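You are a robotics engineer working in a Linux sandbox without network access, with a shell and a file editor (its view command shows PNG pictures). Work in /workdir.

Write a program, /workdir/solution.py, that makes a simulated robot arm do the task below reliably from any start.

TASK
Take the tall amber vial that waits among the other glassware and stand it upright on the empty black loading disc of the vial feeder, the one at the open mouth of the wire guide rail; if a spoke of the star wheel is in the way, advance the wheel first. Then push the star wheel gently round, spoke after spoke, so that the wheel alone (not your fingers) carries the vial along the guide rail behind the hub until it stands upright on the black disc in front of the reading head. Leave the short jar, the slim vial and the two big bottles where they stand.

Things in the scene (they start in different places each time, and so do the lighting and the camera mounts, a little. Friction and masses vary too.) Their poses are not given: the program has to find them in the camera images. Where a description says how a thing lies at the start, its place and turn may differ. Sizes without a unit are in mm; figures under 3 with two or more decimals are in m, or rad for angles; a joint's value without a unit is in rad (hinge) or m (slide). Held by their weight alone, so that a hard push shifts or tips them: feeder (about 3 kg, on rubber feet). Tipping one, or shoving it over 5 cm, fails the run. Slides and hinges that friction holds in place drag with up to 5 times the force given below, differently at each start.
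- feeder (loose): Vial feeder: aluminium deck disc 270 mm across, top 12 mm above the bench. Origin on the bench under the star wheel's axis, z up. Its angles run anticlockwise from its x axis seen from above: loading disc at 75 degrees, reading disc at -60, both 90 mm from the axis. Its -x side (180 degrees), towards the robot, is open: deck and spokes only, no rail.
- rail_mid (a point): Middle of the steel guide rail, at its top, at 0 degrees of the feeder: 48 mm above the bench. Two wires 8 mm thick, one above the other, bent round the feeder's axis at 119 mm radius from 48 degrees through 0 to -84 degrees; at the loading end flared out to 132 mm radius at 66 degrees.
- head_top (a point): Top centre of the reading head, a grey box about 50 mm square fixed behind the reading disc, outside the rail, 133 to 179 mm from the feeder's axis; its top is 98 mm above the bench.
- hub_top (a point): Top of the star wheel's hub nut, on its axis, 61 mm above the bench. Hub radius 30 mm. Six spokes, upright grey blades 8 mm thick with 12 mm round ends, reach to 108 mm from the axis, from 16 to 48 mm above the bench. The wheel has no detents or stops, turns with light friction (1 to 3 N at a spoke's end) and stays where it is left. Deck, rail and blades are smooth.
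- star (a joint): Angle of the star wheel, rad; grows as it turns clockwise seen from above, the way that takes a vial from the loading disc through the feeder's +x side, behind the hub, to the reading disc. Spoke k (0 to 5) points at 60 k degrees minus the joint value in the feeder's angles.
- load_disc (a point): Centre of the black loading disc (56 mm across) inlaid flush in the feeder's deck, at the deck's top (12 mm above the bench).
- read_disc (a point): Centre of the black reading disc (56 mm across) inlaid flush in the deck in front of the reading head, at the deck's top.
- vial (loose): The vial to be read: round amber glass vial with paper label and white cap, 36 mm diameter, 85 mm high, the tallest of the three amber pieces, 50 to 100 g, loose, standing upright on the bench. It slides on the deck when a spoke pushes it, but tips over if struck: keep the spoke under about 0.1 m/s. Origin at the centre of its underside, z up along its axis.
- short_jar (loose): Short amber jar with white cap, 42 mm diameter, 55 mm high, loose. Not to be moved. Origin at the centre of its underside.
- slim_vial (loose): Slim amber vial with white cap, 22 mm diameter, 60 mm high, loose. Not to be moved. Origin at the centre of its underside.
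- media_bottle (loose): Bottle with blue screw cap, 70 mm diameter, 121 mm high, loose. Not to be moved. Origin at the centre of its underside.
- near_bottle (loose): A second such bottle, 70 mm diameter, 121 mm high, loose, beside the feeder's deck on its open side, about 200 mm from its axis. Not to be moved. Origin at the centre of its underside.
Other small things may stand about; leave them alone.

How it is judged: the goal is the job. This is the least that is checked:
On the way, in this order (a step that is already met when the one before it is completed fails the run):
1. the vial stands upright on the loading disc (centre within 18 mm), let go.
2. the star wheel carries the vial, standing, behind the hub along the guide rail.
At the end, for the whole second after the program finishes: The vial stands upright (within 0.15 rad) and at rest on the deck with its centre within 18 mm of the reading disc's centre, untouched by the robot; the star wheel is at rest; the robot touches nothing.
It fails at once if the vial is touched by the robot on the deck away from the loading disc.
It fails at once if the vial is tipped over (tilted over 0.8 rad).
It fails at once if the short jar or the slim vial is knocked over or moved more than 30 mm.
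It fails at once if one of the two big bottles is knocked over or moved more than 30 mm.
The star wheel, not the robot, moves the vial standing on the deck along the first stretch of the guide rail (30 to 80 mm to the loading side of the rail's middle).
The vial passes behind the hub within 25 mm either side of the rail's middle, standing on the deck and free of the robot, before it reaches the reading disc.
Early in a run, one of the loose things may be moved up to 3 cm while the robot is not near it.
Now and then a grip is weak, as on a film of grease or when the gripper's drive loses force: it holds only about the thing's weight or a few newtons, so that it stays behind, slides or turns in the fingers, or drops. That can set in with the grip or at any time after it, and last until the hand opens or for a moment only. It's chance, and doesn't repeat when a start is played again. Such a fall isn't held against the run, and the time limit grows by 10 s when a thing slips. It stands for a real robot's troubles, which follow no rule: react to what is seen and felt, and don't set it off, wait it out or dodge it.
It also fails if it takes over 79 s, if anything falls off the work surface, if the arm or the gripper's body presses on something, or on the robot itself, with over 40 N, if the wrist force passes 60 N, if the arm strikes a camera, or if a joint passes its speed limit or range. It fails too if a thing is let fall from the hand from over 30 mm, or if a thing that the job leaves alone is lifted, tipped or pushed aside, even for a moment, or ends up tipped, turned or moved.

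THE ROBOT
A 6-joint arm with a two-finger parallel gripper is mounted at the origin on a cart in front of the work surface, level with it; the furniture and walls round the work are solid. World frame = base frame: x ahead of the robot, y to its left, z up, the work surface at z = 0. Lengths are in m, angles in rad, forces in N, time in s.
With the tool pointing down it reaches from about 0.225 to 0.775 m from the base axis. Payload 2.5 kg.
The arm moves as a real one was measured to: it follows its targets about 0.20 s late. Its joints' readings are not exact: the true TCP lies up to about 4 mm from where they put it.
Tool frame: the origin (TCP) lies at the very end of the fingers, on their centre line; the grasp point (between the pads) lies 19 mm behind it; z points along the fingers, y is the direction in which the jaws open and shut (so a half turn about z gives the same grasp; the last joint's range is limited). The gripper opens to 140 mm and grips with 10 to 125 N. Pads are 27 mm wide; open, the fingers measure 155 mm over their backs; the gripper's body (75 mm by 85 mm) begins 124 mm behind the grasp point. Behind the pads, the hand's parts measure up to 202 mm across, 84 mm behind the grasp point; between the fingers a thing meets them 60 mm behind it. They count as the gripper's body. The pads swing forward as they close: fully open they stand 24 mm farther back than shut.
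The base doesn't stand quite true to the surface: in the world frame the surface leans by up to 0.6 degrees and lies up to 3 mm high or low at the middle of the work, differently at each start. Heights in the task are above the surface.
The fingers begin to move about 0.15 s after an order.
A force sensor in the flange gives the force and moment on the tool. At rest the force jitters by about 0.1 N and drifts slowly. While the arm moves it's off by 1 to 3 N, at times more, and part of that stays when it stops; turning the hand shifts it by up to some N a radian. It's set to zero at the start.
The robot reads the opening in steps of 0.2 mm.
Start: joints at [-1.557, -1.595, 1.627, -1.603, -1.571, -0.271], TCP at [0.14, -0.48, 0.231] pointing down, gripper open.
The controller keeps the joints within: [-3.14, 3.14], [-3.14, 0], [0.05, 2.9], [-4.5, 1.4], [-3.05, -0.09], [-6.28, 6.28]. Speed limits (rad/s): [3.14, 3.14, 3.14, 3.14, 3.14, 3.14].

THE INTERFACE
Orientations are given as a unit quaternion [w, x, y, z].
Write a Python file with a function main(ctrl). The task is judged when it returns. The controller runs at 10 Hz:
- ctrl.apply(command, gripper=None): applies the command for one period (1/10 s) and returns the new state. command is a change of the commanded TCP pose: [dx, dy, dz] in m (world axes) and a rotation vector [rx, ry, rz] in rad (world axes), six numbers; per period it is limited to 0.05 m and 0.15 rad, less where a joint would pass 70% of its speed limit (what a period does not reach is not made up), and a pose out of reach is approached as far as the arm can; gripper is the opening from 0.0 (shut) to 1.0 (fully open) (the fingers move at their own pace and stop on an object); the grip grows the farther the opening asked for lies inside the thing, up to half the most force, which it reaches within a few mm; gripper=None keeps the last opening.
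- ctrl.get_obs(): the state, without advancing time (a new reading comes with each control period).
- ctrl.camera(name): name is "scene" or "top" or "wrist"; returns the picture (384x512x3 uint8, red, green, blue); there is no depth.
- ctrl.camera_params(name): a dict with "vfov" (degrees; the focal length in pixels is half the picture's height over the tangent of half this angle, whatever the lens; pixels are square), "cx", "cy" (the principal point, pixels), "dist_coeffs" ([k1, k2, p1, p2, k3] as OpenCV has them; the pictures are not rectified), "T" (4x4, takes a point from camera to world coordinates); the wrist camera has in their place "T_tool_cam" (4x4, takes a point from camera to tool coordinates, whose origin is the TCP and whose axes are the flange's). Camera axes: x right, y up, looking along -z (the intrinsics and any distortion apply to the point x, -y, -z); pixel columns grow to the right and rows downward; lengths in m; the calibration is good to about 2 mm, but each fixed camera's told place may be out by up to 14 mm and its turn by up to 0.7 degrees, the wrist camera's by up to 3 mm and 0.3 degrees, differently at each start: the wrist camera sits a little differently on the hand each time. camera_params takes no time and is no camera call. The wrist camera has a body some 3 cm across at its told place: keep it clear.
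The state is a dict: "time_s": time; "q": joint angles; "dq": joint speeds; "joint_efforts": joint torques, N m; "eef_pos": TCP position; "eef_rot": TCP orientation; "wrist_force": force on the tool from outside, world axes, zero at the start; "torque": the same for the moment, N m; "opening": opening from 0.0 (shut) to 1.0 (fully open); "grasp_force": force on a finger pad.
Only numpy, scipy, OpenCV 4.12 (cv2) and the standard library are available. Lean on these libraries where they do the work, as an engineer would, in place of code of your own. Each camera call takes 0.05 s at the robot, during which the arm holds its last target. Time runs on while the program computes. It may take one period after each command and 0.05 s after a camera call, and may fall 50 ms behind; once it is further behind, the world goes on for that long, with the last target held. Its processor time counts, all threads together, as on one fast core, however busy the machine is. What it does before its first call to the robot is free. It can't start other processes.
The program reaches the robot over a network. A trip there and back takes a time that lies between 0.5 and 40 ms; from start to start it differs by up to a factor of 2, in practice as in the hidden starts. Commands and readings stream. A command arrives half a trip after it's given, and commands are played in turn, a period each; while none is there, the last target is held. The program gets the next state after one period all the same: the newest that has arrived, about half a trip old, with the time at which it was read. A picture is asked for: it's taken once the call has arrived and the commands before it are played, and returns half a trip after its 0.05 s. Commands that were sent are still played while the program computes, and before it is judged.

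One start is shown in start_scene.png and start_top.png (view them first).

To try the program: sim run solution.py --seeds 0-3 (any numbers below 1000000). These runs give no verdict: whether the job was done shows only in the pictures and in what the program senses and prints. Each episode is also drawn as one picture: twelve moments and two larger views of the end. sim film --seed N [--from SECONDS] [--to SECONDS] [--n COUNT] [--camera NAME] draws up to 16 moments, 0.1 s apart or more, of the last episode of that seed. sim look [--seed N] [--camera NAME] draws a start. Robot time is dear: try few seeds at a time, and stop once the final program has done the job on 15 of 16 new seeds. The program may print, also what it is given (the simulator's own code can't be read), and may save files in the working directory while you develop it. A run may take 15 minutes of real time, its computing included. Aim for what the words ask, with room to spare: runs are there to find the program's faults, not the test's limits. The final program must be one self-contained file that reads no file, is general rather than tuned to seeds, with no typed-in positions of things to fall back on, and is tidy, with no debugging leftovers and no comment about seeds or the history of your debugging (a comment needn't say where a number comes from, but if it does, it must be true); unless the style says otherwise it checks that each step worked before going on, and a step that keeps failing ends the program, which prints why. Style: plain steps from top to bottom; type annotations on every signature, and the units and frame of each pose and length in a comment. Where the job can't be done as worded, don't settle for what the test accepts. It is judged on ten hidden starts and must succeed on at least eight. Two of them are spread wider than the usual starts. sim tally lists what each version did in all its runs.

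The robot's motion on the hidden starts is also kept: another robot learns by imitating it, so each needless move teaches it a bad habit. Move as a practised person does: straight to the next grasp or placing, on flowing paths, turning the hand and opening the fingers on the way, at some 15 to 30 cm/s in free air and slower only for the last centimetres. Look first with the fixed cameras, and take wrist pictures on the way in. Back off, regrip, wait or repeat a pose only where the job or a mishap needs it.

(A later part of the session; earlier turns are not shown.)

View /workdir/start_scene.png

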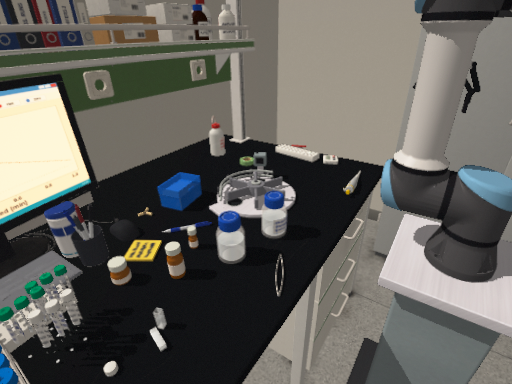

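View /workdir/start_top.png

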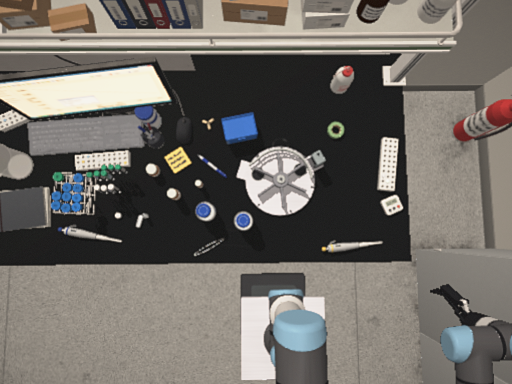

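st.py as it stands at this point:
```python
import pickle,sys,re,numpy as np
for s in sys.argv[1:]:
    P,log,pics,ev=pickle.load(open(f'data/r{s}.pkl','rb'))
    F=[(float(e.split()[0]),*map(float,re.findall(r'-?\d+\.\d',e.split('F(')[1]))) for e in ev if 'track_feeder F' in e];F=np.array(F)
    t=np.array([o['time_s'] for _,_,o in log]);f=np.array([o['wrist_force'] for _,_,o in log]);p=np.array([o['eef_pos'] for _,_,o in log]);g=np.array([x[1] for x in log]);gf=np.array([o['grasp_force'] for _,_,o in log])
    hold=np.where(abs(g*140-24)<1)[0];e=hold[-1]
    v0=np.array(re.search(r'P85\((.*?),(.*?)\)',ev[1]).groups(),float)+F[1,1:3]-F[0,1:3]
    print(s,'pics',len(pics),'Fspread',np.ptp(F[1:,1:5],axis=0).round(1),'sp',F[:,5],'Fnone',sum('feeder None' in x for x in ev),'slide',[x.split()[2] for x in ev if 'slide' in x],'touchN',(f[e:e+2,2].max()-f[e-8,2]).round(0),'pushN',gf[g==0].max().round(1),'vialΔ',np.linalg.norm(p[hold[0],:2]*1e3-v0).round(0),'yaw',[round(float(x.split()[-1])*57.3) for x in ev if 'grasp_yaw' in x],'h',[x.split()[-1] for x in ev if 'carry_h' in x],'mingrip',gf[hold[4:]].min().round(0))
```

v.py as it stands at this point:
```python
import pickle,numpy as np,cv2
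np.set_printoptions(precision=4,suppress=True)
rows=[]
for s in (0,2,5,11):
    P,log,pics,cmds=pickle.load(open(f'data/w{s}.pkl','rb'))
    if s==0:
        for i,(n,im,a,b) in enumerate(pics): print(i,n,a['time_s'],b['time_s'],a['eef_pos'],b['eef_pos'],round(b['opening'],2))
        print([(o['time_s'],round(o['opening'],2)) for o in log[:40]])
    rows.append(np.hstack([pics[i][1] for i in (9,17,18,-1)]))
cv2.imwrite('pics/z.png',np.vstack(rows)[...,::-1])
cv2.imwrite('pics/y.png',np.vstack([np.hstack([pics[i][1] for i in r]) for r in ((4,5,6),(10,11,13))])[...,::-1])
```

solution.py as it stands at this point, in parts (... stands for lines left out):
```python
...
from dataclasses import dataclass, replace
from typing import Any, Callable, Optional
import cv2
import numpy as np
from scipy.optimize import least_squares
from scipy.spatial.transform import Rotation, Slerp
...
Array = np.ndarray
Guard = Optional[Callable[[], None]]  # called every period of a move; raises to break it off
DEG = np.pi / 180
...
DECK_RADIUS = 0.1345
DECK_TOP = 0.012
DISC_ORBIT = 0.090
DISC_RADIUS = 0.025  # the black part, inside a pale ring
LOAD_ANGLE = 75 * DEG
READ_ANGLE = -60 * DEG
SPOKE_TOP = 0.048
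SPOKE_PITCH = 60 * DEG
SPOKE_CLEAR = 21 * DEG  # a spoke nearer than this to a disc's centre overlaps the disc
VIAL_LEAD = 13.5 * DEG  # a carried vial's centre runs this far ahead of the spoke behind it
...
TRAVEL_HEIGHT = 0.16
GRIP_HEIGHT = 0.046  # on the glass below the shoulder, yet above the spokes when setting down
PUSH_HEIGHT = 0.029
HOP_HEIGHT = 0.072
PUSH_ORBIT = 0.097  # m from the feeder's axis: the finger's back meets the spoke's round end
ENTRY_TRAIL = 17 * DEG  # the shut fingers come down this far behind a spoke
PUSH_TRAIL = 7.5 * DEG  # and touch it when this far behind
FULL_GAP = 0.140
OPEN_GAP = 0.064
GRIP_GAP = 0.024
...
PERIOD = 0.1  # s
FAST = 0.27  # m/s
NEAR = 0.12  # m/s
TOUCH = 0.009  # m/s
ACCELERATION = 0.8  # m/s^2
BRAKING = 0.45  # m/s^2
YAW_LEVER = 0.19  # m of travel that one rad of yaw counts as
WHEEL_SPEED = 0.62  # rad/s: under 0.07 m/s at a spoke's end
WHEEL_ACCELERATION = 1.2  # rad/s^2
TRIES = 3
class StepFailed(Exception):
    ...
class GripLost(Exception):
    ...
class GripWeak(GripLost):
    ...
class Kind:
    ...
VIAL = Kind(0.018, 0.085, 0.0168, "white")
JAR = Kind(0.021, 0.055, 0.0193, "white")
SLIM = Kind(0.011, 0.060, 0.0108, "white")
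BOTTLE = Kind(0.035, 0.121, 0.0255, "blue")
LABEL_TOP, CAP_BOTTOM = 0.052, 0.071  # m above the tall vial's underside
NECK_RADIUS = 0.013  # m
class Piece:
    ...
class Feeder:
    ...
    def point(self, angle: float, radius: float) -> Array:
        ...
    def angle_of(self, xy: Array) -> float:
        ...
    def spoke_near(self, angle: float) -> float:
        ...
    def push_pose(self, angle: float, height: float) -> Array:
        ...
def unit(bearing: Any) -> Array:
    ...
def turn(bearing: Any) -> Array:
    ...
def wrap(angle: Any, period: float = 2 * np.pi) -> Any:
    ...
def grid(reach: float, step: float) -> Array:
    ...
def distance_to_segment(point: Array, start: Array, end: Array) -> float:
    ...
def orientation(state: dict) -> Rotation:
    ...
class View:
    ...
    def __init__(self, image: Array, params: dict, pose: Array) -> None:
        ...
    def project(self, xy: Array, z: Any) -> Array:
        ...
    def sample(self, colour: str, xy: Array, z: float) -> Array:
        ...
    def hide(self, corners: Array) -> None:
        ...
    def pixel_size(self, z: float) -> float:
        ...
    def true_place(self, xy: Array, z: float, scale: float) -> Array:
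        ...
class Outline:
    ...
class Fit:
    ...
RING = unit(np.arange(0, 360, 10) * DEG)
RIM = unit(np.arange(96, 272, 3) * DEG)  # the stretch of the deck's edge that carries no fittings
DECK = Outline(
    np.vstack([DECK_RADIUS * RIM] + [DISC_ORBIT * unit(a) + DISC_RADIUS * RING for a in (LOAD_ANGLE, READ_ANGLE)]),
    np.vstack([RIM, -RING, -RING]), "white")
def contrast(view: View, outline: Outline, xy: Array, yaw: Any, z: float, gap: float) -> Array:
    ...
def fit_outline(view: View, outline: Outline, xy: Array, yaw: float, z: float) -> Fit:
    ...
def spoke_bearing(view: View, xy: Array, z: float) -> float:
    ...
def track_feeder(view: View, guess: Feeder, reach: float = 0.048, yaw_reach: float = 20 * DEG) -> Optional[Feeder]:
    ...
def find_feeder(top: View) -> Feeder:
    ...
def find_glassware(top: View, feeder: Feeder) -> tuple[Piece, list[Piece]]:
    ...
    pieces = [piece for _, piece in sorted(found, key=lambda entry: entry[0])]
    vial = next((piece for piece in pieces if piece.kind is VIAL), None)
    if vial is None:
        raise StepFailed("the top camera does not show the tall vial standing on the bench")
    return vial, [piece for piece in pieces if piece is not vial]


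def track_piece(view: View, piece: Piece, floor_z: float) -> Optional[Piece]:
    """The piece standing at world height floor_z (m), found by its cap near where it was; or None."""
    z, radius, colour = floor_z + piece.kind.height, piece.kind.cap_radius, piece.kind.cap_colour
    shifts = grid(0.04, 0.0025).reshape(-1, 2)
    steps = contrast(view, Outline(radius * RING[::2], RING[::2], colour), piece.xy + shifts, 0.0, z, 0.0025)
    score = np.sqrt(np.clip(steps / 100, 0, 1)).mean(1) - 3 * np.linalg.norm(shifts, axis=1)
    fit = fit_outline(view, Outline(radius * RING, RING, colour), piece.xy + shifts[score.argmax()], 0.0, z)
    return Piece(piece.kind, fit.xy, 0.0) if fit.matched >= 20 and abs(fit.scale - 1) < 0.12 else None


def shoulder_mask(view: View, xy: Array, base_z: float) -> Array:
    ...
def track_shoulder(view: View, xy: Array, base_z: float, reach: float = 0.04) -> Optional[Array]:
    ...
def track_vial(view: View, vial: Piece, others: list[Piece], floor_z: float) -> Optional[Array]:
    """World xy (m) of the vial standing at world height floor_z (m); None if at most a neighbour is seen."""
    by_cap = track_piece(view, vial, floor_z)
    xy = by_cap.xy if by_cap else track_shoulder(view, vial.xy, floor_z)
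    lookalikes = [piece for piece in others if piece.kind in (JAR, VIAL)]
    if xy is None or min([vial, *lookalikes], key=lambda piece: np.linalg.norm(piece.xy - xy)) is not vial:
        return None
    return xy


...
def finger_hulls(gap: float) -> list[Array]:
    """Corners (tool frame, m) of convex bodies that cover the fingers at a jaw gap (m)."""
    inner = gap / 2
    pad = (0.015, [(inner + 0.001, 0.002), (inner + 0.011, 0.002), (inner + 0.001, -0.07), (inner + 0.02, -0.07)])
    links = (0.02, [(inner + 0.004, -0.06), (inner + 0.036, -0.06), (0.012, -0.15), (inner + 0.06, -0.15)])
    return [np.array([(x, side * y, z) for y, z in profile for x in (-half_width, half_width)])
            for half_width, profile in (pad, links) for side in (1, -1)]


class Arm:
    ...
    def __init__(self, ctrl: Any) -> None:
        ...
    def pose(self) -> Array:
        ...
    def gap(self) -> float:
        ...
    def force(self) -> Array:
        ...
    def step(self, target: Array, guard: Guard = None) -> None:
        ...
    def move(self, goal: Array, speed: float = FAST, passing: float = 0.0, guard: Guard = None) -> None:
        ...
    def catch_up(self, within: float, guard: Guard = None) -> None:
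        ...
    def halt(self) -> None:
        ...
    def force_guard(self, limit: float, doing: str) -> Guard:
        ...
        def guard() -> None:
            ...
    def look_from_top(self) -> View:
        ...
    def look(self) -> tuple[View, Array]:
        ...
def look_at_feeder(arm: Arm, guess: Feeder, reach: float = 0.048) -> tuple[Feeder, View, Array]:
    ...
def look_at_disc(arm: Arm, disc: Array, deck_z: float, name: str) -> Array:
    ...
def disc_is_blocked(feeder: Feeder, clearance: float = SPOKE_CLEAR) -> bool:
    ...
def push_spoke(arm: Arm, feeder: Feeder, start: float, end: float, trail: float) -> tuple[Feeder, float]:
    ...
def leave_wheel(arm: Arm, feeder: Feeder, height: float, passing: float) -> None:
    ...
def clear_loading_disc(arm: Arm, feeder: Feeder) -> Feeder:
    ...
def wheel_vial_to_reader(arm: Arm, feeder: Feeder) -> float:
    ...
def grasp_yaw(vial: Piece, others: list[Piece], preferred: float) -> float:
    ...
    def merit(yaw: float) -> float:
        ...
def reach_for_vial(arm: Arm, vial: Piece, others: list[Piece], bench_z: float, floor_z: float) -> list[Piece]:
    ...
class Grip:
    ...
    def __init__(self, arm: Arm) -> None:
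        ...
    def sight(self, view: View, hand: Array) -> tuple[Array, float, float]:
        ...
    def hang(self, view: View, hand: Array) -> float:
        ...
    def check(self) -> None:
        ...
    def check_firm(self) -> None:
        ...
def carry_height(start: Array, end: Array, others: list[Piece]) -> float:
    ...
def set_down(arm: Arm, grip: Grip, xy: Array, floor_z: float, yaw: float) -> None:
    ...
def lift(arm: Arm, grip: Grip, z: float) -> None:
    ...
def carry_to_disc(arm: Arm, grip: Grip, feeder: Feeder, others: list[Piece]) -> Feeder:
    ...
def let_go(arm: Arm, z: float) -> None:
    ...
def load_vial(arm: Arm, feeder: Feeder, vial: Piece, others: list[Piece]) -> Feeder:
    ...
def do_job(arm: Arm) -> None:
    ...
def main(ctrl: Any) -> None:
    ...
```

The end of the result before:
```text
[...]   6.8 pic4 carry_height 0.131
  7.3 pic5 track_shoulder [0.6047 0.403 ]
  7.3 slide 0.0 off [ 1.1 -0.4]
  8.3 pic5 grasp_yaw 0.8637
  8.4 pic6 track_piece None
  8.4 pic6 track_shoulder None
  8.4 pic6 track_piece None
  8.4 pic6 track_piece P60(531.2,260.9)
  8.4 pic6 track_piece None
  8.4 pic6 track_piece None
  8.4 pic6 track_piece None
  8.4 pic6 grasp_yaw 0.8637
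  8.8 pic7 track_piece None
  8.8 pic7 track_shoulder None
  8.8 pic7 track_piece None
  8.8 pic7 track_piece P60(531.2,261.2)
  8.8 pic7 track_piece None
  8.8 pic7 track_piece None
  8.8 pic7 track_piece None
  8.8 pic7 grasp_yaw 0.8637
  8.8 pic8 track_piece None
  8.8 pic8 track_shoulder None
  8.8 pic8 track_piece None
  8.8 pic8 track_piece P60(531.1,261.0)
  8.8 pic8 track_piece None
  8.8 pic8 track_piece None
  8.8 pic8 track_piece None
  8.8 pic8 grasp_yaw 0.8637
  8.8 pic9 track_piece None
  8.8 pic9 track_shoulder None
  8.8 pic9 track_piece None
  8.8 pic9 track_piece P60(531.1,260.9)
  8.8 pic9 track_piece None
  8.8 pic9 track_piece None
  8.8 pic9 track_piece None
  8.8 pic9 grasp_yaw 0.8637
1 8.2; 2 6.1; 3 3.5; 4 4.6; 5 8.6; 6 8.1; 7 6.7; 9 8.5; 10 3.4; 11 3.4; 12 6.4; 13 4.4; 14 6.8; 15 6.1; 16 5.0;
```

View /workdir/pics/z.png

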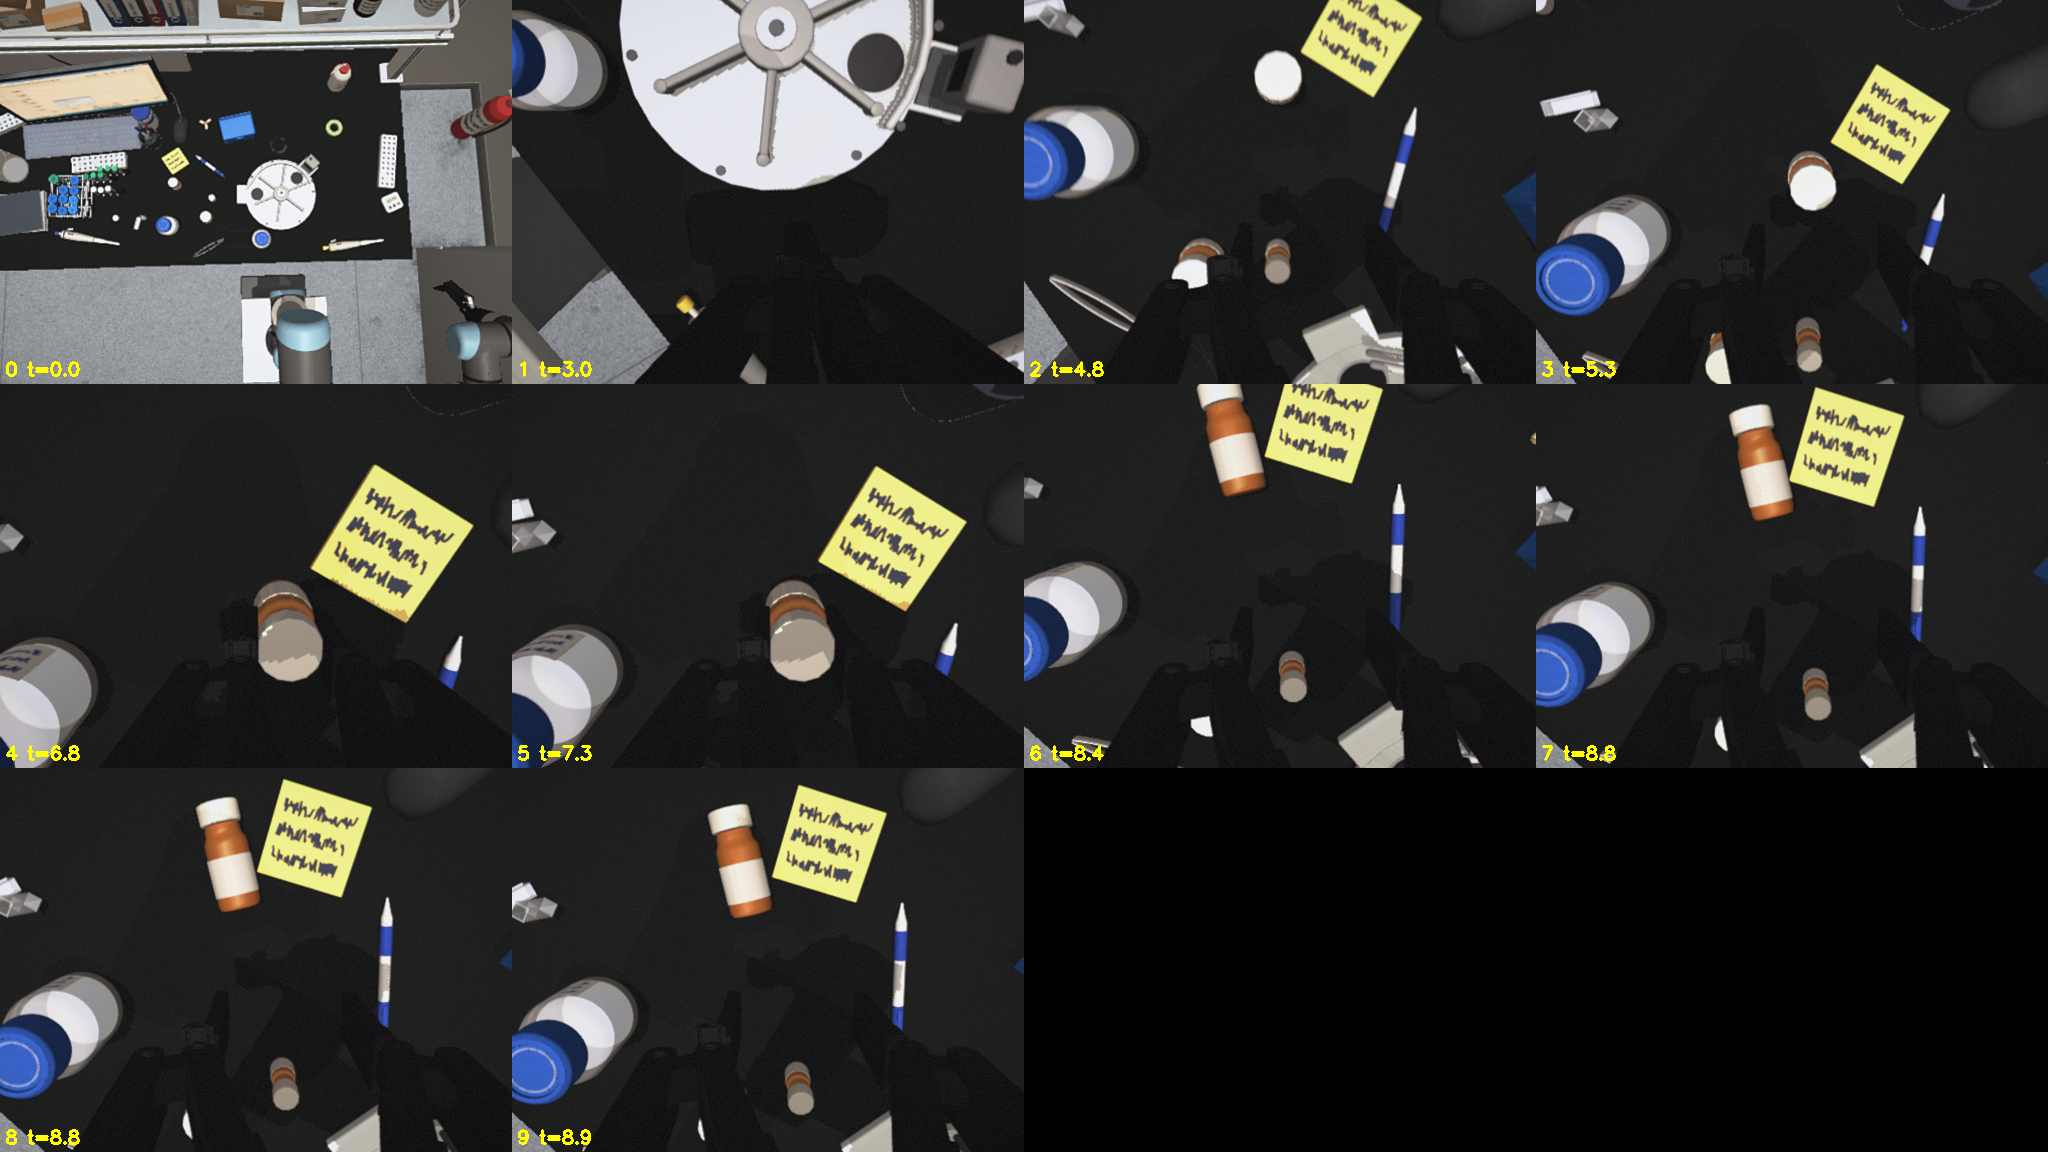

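```bash
cd /workdir; cat > t6.py <<'E'
exec(open('off.py').read())
import re
_f=fit_outline
def fit_outline(*a):
    global last; last=_f(*a); return last
for s in range(2,17):
    P,log,pics,ev=pickle.load(open(f'data/r{s}.pkl','rb'))
    top=View(pics[0][1],P['top'],P['top']['T']);F=find_feeder(top);v,o=find_glassware(top,F);G=track_feeder(getview(f'r{s}',1)[0],F)
    for i in sorted({int(re.search(r'pic(\d+)',e)[1]) for e in ev if 'track_piece' in e})[:2]:
        w=getview(f'r{s}',i)[0]
        for p in o:
            if p.kind is BOTTLE:
                p=replace(p,xy=p.xy+G.xy-F.xy);vis=np.isfinite(w.sample('blue',(p.xy+.028*RING)[None],.123)).sum()
                if vis>20: r=track_piece(w,p,.002);print(s,i,vis,r is not None,last.matched,round(last.scale,2),((last.xy-p.xy)*1e3).round(),round(np.linalg.norm(p.xy-w.position[:2])*1e3))
    # clearance: finger hull corners/edges vs bottle cylinders
    best=1
    for _,_,ob in log:
        H=finger_hulls(ob['opening']*.14);pts=np.vstack([(h[:,None]*u+h[None]*(1-u)).reshape(-1,3) for h in H for u in (0,.15,.3,.5)]);pts=orientation(ob).apply(pts)+ob['eef_pos']
        for p in o:
            d=np.hypot(np.maximum(np.linalg.norm(pts[:,:2]-p.xy-G.xy+F.xy,axis=1)-p.kind.radius,0),np.maximum(pts[:,2]-p.kind.height-.002,0)).min()
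            if d<best: best=d;tb=ob['time_s'];k=p.kind.height
    print('   clearance',s,round(best*1e3),round(tb,1),k)
E
python3 t6.py
```

```text
   clearance 2 29 9.4 0.06
   clearance 3 48 13.4 0.121
   clearance 4 26 5.9 0.055
5 4 25 True 25 1.0 [-8.  2.] 130
   clearance 5 0 9.6 0.121
   clearance 6 21 6.4 0.055
   clearance 7 40 7.0 0.121
   clearance 8 58 6.5 0.121
9 3 21 True 20 0.99 [-2. -1.] 165
   clearance 9 45 23.8 0.121
10 3 25 False 17 1.05 [-3. -0.] 80
10 4 21 True 21 0.99 [-5.  2.] 55
   clearance 10 29 19.0 0.121
11 2 24 True 21 1.0 [1. 2.] 153
11 3 36 True 30 0.98 [ 1. -0.] 50
   clearance 11 37 6.2 0.121
12 2 33 True 30 1.0 [-2.  1.] 140
   clearance 12 28 6.2 0.121
   clearance 13 29 9.3 0.121
   clearance 14 37 18.8 0.121
   clearance 15 28 21.7 0.121
   clearance 16 24 19.2 0.121
```

```bash
cd /workdir; cat > t7.py <<'E'
exec(open('off.py').read())
ims=[]
for s,i in ((8,3),(10,3),(10,4),(5,4),(5,5),(16,10)):
    P,log,pics,ev=pickle.load(open(f'data/r{s}.pkl','rb'))
    top=View(pics[0][1],P['top'],P['top']['T']);F=find_feeder(top);v,o=find_glassware(top,F);G=track_feeder(getview(f'r{s}',1)[0],F)
    w=getview(f'r{s}',i)[0];im=(255*(w.image/255)**.5).astype(np.uint8);im[np.isnan(w.layers['blue']),0]+=50
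    for p in o:
        for q in w.project(p.xy+G.xy-F.xy+p.kind.cap_radius*RING,p.kind.height+.002): cv2.circle(im,tuple(q.astype(int)),1,(0,255,0))
    ims.append(im)
cv2.imwrite('pics/z.png',np.vstack([np.hstack(ims[:3]),np.hstack(ims[3:])])[...,::-1])
E
python3 t7.py
```

View /workdir/pics/z.png

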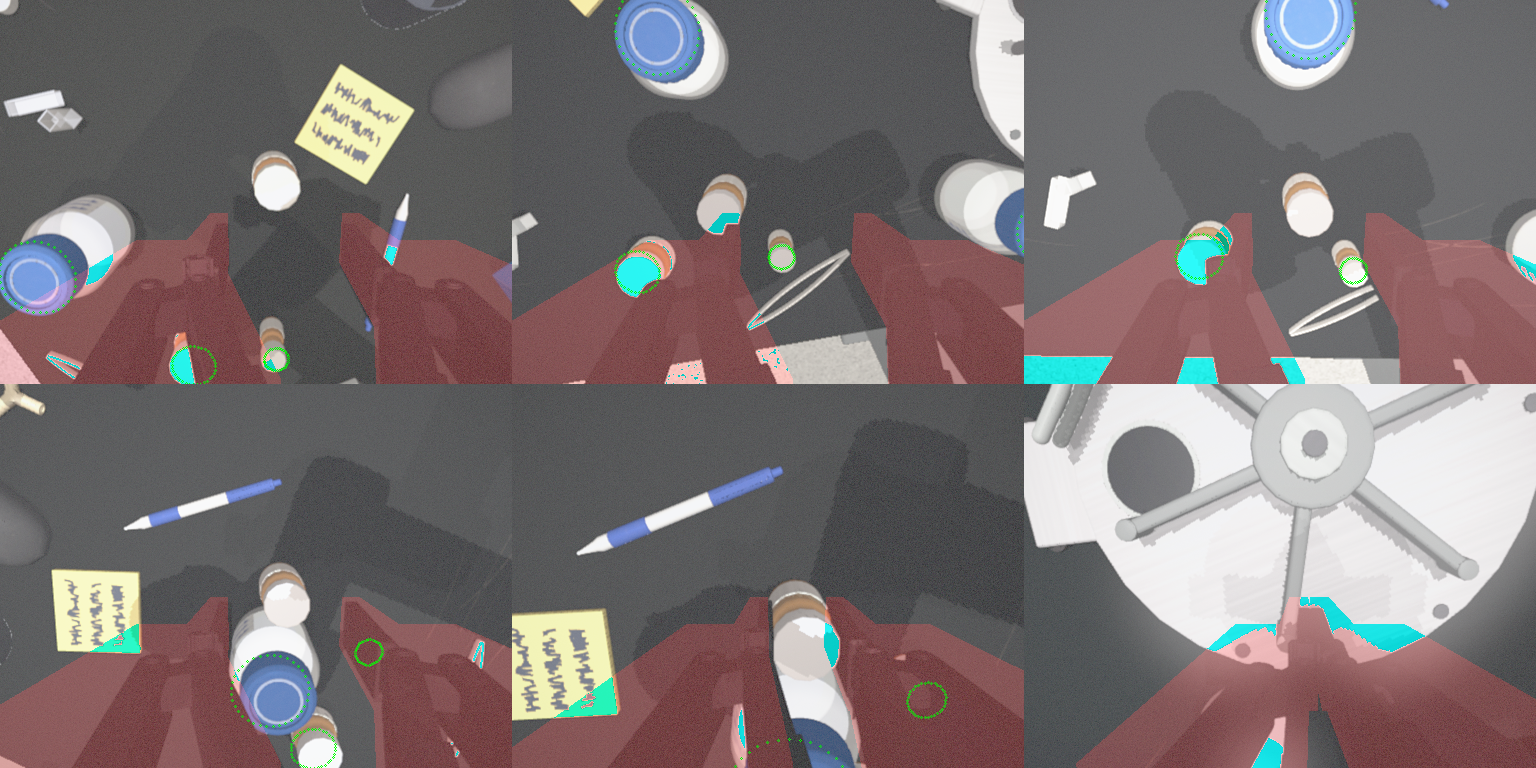

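```bash
cd /workdir; python3 - <<'E'
exec(open('ed.py').read())
between('    inner = gap / 2','class Arm','''    # Side profiles: m out from a pad's face, m along the tool's z axis.
    pad = [(0.001, 0.002), (0.011, 0.002), (-0.001, -0.08), (0.02, -0.08)]
    links = [(0.002, -0.07), (0.032, -0.076), (0.002 - gap / 2, -0.15), (0.047, -0.15)]
    return [np.array([(x, side * (gap / 2 + y), z) for y, z in profile for x in (-0.016, 0.016)])
            for profile in (pad, links) for side in (1, -1)]


''')
save()
E
python3 t7.py; awk 'length>120{print FILENAME": "FNR}' solution.py; sed -n '/^# -* moving/,$p' solution.py
```

View /workdir/pics/z.png

```text
# ---------------------------------------------------------------- moving

def finger_hulls(gap: float) -> list[Array]:
    """Corners (tool frame, m) of convex bodies that cover the fingers at a jaw gap (m)."""
    # Side profiles: m out from a pad's face, m along the tool's z axis.
    pad = [(0.001, 0.002), (0.011, 0.002), (-0.001, -0.08), (0.02, -0.08)]
    links = [(0.002, -0.07), (0.032, -0.076), (0.002 - gap / 2, -0.15), (0.047, -0.15)]
    return [np.array([(x, side * (gap / 2 + y), z) for y, z in profile for x in (-0.016, 0.016)])
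            for profile in (pad, links) for side in (1, -1)]


class Arm:
    """Streams smooth moves to the robot. Speed carries over, so moves in a row flow together."""

    def __init__(self, ctrl: Any) -> None:
        self.ctrl = ctrl
        self.state = ctrl.get_obs()
        self.target = self.pose  # the commanded hand pose
        self.velocity = np.zeros(4)  # of the target, m/s and rad/s
        self.gap_order = FULL_GAP  # m

    @property
    def pose(self) -> Array:
        """The measured hand pose."""
        x_axis = orientation(self.state).apply([1, 0, 0])
        return np.r_[self.state["eef_pos"], np.arctan2(x_axis[1], x_axis[0])]

    @property
    def gap(self) -> float:
        """The measured jaw gap, m."""
        return self.state["opening"] * FULL_GAP

    @property
    def force(self) -> Array:
        """The force on the hand, world axes, N."""
        return np.asarray(self.state["wrist_force"])

    def step(self, target: Array, guard: Guard = None) -> None:
        """Command a hand pose for one period."""
        change = target - self.target
        self.state = self.ctrl.apply([*change[:3], 0, 0, change[3]], self.gap_order / FULL_GAP)
        self.target, self.velocity = target, change / PERIOD
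        if guard:
            guard()

    def move(self, goal: Array, speed: float = FAST, passing: float = 0.0, guard: Guard = None) -> None:
        """Head for a hand pose at speed (m/s); return, still under way, within `passing` (m) of it."""
        weights = np.array([1, 1, 1, YAW_LEVER])
        while (left := np.linalg.norm((goal - self.target) * weights)) > max(passing, 1e-4):
            stoppable = np.sqrt(2 * BRAKING * left + (BRAKING * PERIOD / 2) ** 2) - BRAKING * PERIOD / 2
            change = (goal - self.target) / left * min(speed, stoppable, left / PERIOD) - self.velocity
            change /= max(1.0, np.linalg.norm(change * weights) / (ACCELERATION * PERIOD))
            self.step(self.target + (self.velocity + change) * PERIOD, guard)

    def catch_up(self, within: float, guard: Guard = None) -> None:
        """Let the lagging arm come within a distance (m) of its target."""
        for _ in range(5):
            if np.linalg.norm(self.pose[:3] - self.target[:3]) < within:
                break
            self.step(self.target, guard)

    def halt(self) -> None:
        """Stop an upright move at about the height that the lagging arm has got to."""
        self.step(np.r_[self.target[:2], self.pose[2], self.target[3]])
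        self.velocity = np.zeros(4)

    def force_guard(self, limit: float, doing: str) -> Guard:
        """A guard that halts the arm and ends the job if the force changes by over limit (N)."""
        before = self.force

        def guard() -> None:
            if np.linalg.norm(self.force - before) > limit:
                self.step(np.r_[self.pose[:3] - self.velocity[:3] * PERIOD, self.target[3]])
                raise StepFailed(f"the hand met over {limit:.0f} N while {doing}")
        return guard

    def look_from_top(self) -> View:
        """A picture from the fixed camera over the bench."""
        params = self.ctrl.camera_params("top")
        return View(self.ctrl.camera("top"), params, np.asarray(params["T"]))

    def look(self) -> tuple[View, Array]:
        """A wrist picture with the fingers blanked out, and the hand pose at which it was taken."""
        before = self.ctrl.get_obs()
        image = self.ctrl.camera("wrist")
        self.state = after = self.ctrl.get_obs()
        share = 1 - 0.05 / max(after["time_s"] - before["time_s"], 0.05)  # it is 0.05 s older than `after`
        tool = np.eye(4)  # tool to world
        tool[:3, :3] = Slerp([0, 1], Rotation.concatenate([orientation(before), orientation(after)]))(share).as_matrix()
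        tool[:3, 3] = (1 - share) * np.asarray(before["eef_pos"]) + share * np.asarray(after["eef_pos"])
        params = self.ctrl.camera_params("wrist")
        view = View(image, params, tool @ params["T_tool_cam"])
        for hull in finger_hulls(self.gap):
            view.hide(hull @ tool[:3, :3].T + tool[:3, 3])
        return view, np.r_[tool[:3, 3], np.arctan2(tool[1, 0], tool[0, 0])]


# ---------------------------------------------------------------- the star wheel

def look_at_feeder(arm: Arm, guess: Feeder, reach: float = 0.048) -> tuple[Feeder, View, Array]:
    """Measure the feeder, within reach (m) of a guess; also gives the wrist picture and its hand pose."""
    for _ in range(TRIES):
        view, hand = arm.look()
        feeder = track_feeder(view, guess, reach)
        if feeder:
            return feeder, view, hand
        arm.step(arm.target)
        arm.catch_up(0.001)
        reach += 0.024
    raise StepFailed("the wrist camera does not show the feeder")


def look_at_disc(arm: Arm, disc: Array, deck_z: float, name: str) -> Array:
    """World xy (m) of the vial that should be standing on the disc centred at disc, deck_z (world, m)."""
    for _ in range(TRIES):
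        xy = track_shoulder(arm.look()[0], disc, deck_z)
        if xy is not None:
            return xy
        arm.step(arm.target)
        arm.catch_up(0.001)
    raise StepFailed(f"the vial is not seen standing at the {name} disc")


def disc_is_blocked(feeder: Feeder, clearance: float = SPOKE_CLEAR) -> bool:
    """Whether a spoke lies within an angle (rad) of the loading disc's centre."""
    return abs(feeder.spoke_near(LOAD_ANGLE) - LOAD_ANGLE) < clearance


def push_spoke(arm: Arm, feeder: Feeder, start: float, end: float, trail: float) -> tuple[Feeder, float]:
    """Come down behind the spoke at `start` and push it clockwise to `end` (rad, feeder frame).

    trail (rad) is how far the TCP runs behind a spoke that it pushes. Returns the feeder as seen
    afterwards and the trail as measured.
    """
    arm.gap_order = 0.0
    angle, stop = start + ENTRY_TRAIL, end + trail
    arm.move(feeder.push_pose(angle, HOP_HEIGHT), passing=0.012)
    arm.move(feeder.push_pose(angle, PUSH_HEIGHT), NEAR, 0.002, arm.force_guard(15, "reaching between the spokes"))
    guard = arm.force_guard(40, "pushing the wheel")
    rate = 0.0  # rad/s
    while angle > stop:
        rate = min(WHEEL_SPEED, rate + WHEEL_ACCELERATION * PERIOD, np.sqrt(WHEEL_ACCELERATION * (angle - stop)))
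        angle = max(stop, angle - rate * PERIOD)
        arm.step(feeder.push_pose(angle, PUSH_HEIGHT), guard)
    arm.catch_up(0.0015, guard)
    feeder, _, hand = look_at_feeder(arm, feeder, 0.024)
    reached = feeder.spoke_near(end)
    if abs(reached - end) > 12 * DEG:
        raise StepFailed("the wheel did not follow the push")
    return feeder, feeder.angle_of(hand[:2]) - reached


def leave_wheel(arm: Arm, feeder: Feeder, height: float, passing: float) -> None:
    """Rise towards a height above the bench (m), drawing back from the spoke just pushed."""
    arm.move(feeder.push_pose(feeder.angle_of(arm.target[:2]) + 15 * DEG, height), passing=passing)


def clear_loading_disc(arm: Arm, feeder: Feeder) -> Feeder:
    """Advance the wheel until the loading disc lies midway between two spokes."""
    end = LOAD_ANGLE + 1.5 * SPOKE_PITCH
    for _ in range(TRIES):
        feeder, _ = push_spoke(arm, feeder, feeder.spoke_near(end + SPOKE_PITCH / 2), end, PUSH_TRAIL)
        leave_wheel(arm, feeder, TRAVEL_HEIGHT, 0.035)
        if not disc_is_blocked(feeder):
            return feeder
    raise StepFailed("a spoke still covers the loading disc")


def wheel_vial_to_reader(arm: Arm, feeder: Feeder) -> float:
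    """Push two spokes in turn across the open side; returns the vial's miss of the reading disc (m)."""
    carrier = feeder.spoke_near(LOAD_ANGLE + SPOKE_PITCH / 2)  # the spoke behind the vial
    travel = carrier - (READ_ANGLE + VIAL_LEAD)
    start = carrier + 2 * SPOKE_PITCH
    end = start + SPOKE_PITCH - travel  # where the second spoke must stop
    arm.move(feeder.push_pose(start + ENTRY_TRAIL, 0.11), passing=0.13)  # clear of the vial before the jaws shut
    arm.gap_order = 0.0
    arm.move(feeder.push_pose(start + ENTRY_TRAIL, 0.10), passing=0.05)
    feeder, trail = push_spoke(arm, feeder, start, start - travel / 2, PUSH_TRAIL)
    leave_wheel(arm, feeder, HOP_HEIGHT + 0.005, 0.02)
    start = feeder.spoke_near(end + travel / 2)
    for _ in range(TRIES):
        feeder, trail = push_spoke(arm, feeder, start, end, trail)
        leave_wheel(arm, feeder, 0.10, 0.03)
        lookout = feeder.point(100 * DEG, 0.04)  # from here the camera sees the reading disc at a slant
        arm.move(np.r_[lookout, feeder.bench_z + TRAVEL_HEIGHT, arm.target[3]])
        arm.catch_up(0.002)
        feeder, _, _ = look_at_feeder(arm, feeder, 0.024)
        disc = feeder.point(READ_ANGLE, DISC_ORBIT)
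        vial_xy = look_at_disc(arm, disc, feeder.bench_z + DECK_TOP, "reading")
        miss = float(np.linalg.norm(vial_xy - disc))
        short = wrap(feeder.angle_of(vial_xy) - READ_ANGLE)
        if miss < (0.012 if short > 0 else 0.017):
            return miss
        if short < 0:
            raise StepFailed("the vial went past the reading disc")
        start = feeder.spoke_near(end)
        end = start - short
    raise StepFailed("the vial keeps stopping short of the reading disc")


# ---------------------------------------------------------------- the vial

def grasp_yaw(vial: Piece, others: list[Piece], preferred: float) -> float:
    """The hand yaw (rad) near a preferred one that keeps the open fingers clear of the neighbours."""
    def merit(yaw: float) -> float:
        room = 0.04  # m; more is no better
        for piece in others:
            # Beside a tall piece it is the wider links above the pads that count.
            span = (OPEN_GAP / 2 + (0.035 if piece.kind.height > VIAL.height else 0.004)) * unit(yaw + np.pi / 2)
            room = min(room, distance_to_segment(piece.xy, vial.xy - span, vial.xy + span) - piece.kind.radius - 0.016)
        return 0.8 * min(room, 0.02) + 0.2 * room - 0.004 * abs(yaw - preferred)
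    return max(np.r_[preferred, np.arange(-90, 111, 5) * DEG], key=merit)


def reach_for_vial(arm: Arm, vial: Piece, others: list[Piece], bench_z: float, floor_z: float) -> list[Piece]:
    """Bring the open jaws down round the vial standing at world height floor_z (m), looking on the way in.

    Returns the other pieces, which stand at bench_z (m), as last seen.
    """
    arm.gap_order = OPEN_GAP
    yaw = grasp_yaw(vial, others, arm.target[3])
    for height, passing in [(TRAVEL_HEIGHT, 0.05)] + TRIES * [(0.14, 0.004)]:
        arm.move(np.r_[vial.xy, bench_z + height, yaw], passing=passing)
        view, _ = arm.look()
        seen = track_vial(view, vial, others, floor_z)
        if seen is not None:
            vial = replace(vial, xy=seen)
        others = [track_piece(view, piece, bench_z) or piece for piece in others]
        yaw = grasp_yaw(vial, others, yaw)
        if seen is not None and np.linalg.norm(seen - arm.target[:2]) < 0.008 and abs(yaw - arm.target[3]) < 0.2:
            break
    else:
        raise StepFailed("the wrist camera does not show the vial standing")
    guard = arm.force_guard(15, "reaching for the vial")
    arm.move(np.r_[vial.xy, floor_z + VIAL.height + 0.01, yaw], passing=0.015, guard=guard)
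    arm.move(np.r_[vial.xy, floor_z + GRIP_HEIGHT, yaw], NEAR, guard=guard)
    return others


class Grip:
    """The hold on the vial, watched by the jaw gap and by the wrist camera."""

    def __init__(self, arm: Arm) -> None:
        """Close the jaws on the vial and note how it lies in them."""
        self.arm = arm
        arm.catch_up(0.005)
        arm.gap_order = GRIP_GAP
        for _ in range(7):
            arm.step(arm.target)
            if arm.state["grasp_force"] > 30:
                break
        else:
            raise GripWeak("the jaws do not grip")
        self.slide = 0.0  # m that the vial has slid down since
        self.offset, self.from_camera, self.below_camera = self.sight(*arm.look())

    def sight(self, view: View, hand: Array) -> tuple[Array, float, float]:
        """The vial's axis from the TCP (xy, turned with the hand); its shoulder out from and below the camera (m)."""
        base_z = hand[2] - GRIP_HEIGHT - self.slide
        xy = track_shoulder(view, hand[:2], base_z, 0.018)
        if xy is None:
            raise GripLost("the vial is not seen between the fingers")
        return ((xy - hand[:2]) @ turn(-hand[3]), float(np.linalg.norm(xy - view.position[:2])),
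                view.position[2] - base_z - LABEL_TOP)

    def hang(self, view: View, hand: Array) -> float:
        """How far the vial's underside is below the TCP (m), from a wrist picture and its hand pose."""
        _, from_camera, below_camera = self.sight(view, hand)
        self.slide = max(0.0, below_camera * self.from_camera / from_camera - self.below_camera)
        return GRIP_HEIGHT + self.slide

    def check(self) -> None:
        """Guard: the jaws shut once the vial has left them."""
        if self.arm.gap < GRIP_GAP + 0.002:
            raise GripLost("the vial slipped out of the fingers")

    def check_firm(self) -> None:
        """Guard: as check, and the pads must still press."""
        self.check()
        if self.arm.state["grasp_force"] < 10:
            raise GripWeak("the grip has gone weak")


def carry_height(start: Array, end: Array, others: list[Piece]) -> float:
    """TCP height above the bench (m) that takes the held vial over all between two world xy (m)."""
    tops = [piece.kind.height for piece in others
            if distance_to_segment(piece.xy, start, end) < piece.kind.radius + piece.doubt + VIAL.radius + 0.022]
    return max([SPOKE_TOP] + tops) + 0.025 + GRIP_HEIGHT


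def set_down(arm: Arm, grip: Grip, xy: Array, floor_z: float, yaw: float) -> None:
    """Lower the hand at world xy (m) and yaw (rad) until the surface at floor_z (m) bears the vial."""
    near_z = floor_z + GRIP_HEIGHT + grip.slide + 0.016
    arm.move(np.r_[xy, min(near_z, arm.target[2]), yaw], NEAR, 0.004, grip.check)
    down_z = floor_z + grip.hang(*arm.look())
    unloaded = arm.force[2]
    arm.move(np.r_[xy, down_z + 0.0045, yaw], NEAR / 3, 0.001, grip.check)
    borne = 3.0 if arm.state["grasp_force"] > 20 else 1.3  # N; a weak grip passes on little force
    while arm.force[2] - unloaded < borne and arm.target[2] > down_z - 0.008:
        arm.step(arm.target - [0, 0, TOUCH * PERIOD, 0], grip.check)


def lift(arm: Arm, grip: Grip, z: float) -> None:
    """Raise the hand towards world height z (m); put the vial back if the grip does not hold."""
    origin = arm.target
    goal = np.r_[origin[:2], z, origin[3]]
    try:
        arm.move(goal, 0.16, z - origin[2] - 0.05, grip.check_firm)
        if grip.hang(*arm.look()) > GRIP_HEIGHT + 0.006:
            raise GripWeak("the vial slid in the fingers")
        arm.move(goal, passing=0.025, guard=grip.check_firm)
    except GripWeak:
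        arm.halt()
        arm.step(arm.target, grip.check)
        grip.hang(*arm.look())
        set_down(arm, grip, origin[:2], origin[2] - GRIP_HEIGHT, origin[3])
        raise


def carry_to_disc(arm: Arm, grip: Grip, feeder: Feeder, others: list[Piece]) -> Feeder:
    """Lift the gripped vial, carry it over and set it down on the loading disc."""
    disc, yaw = feeder.point(LOAD_ANGLE, DISC_ORBIT), feeder.yaw
    bench_z = feeder.bench_z  # as used for the grasp, so that its error cancels
    z = bench_z + carry_height(arm.target[:2], disc, others)
    lift(arm, grip, z)
    arm.move(np.r_[disc, z, yaw], passing=0.012, guard=grip.check)

    # One camera measures both the vial in the hand and the disc, so its mounting error cancels too.
    feeder, view, hand = look_at_feeder(arm, feeder)
    if disc_is_blocked(feeder, VIAL_LEAD):
        raise StepFailed("a spoke has come to lie over the loading disc")
    from_spoke = LOAD_ANGLE - feeder.spoke_near(LOAD_ANGLE)
    aside = np.sign(from_spoke) * np.clip(SPOKE_CLEAR - abs(from_spoke), 0, 5 * DEG)  # away from a spoke that is close
    xy = feeder.point(LOAD_ANGLE + aside, DISC_ORBIT) - grip.offset @ turn(yaw)
    above_spokes = bench_z + SPOKE_TOP + 0.008 + grip.hang(view, hand)
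    arm.move(np.r_[xy, above_spokes, yaw], passing=0.008, guard=grip.check)
    set_down(arm, grip, xy, bench_z + DECK_TOP, yaw)
    return feeder


def let_go(arm: Arm, z: float) -> None:
    """Stop, open the jaws and rise towards world height z (m)."""
    arm.gap_order = OPEN_GAP
    arm.halt()
    for _ in range(10):
        if arm.gap > 2 * VIAL.radius + 0.008:
            break
        arm.step(arm.target)
    else:
        raise StepFailed("the jaws do not open")
    arm.move(np.r_[arm.target[:2], z, arm.target[3]], passing=0.015)


def load_vial(arm: Arm, feeder: Feeder, vial: Piece, others: list[Piece]) -> Feeder:
    """Stand the vial on the loading disc, and see that it stands there."""
    floor_z = feeder.bench_z
    for _ in range(TRIES + 1):
        others = reach_for_vial(arm, vial, others, feeder.bench_z, floor_z)
        try:
            feeder = carry_to_disc(arm, Grip(arm), feeder, others)
        except GripLost as slip:
            print(f"Mishap: {slip}.")
        vial = Piece(VIAL, arm.pose[:2])
        let_go(arm, max(arm.pose[2], feeder.bench_z + 0.125))
        if np.linalg.norm(vial.xy - feeder.xy) > DECK_RADIUS:
            continue
        disc, floor_z = feeder.point(LOAD_ANGLE, DISC_ORBIT), feeder.bench_z + DECK_TOP
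        vial = Piece(VIAL, look_at_disc(arm, disc, floor_z, "loading"))
        miss = np.linalg.norm(vial.xy - disc)
        if miss < 0.014:
            return feeder
        if miss > DISC_RADIUS:
            raise StepFailed("the vial stands on the deck off the loading disc, where it may not be touched")
    raise StepFailed("the vial keeps slipping")


# ---------------------------------------------------------------- the job

def do_job(arm: Arm) -> None:
    """The steps, in order."""
    # 1. Find the feeder and the glassware from above.
    top = arm.look_from_top()
    rough = find_feeder(top)
    vial, others = find_glassware(top, rough)

    # 2. Look closely at the feeder on the way in; that also shows how far off the top camera is.
    if disc_is_blocked(rough):
        arm.gap_order = 0.0
        entry = rough.spoke_near(LOAD_ANGLE + 2 * SPOKE_PITCH) + ENTRY_TRAIL
        arm.move(rough.push_pose(entry, TRAVEL_HEIGHT), passing=0.02)
    else:
        arm.gap_order = OPEN_GAP
        arm.move(rough.push_pose(np.pi, TRAVEL_HEIGHT + 0.03), passing=0.05)
    feeder, _, _ = look_at_feeder(arm, rough)
    feeder = replace(feeder, bench_z=np.clip(feeder.bench_z, -0.003, 0.003))  # a picture taken at speed skews heights
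    vial, *others = [replace(piece, xy=piece.xy + feeder.xy - rough.xy) for piece in [vial, *others]]

    # 3. Advance the wheel if a spoke is in the way.
    if disc_is_blocked(feeder):
        feeder = clear_loading_disc(arm, feeder)

    # 4. Stand the vial on the loading disc.
    feeder = load_vial(arm, feeder, vial, others)

    # 5. Let the wheel carry it to the reading head.
    miss = wheel_vial_to_reader(arm, feeder)
    print(f"Done: the vial stands {1000 * miss:.0f} mm from the centre of the reading disc.")


def main(ctrl: Any) -> None:
    """Do the job, or say why it had to be given up."""
    try:
        do_job(Arm(ctrl))
    except StepFailed as failure:
        print(f"Stopped: {failure}.")
```

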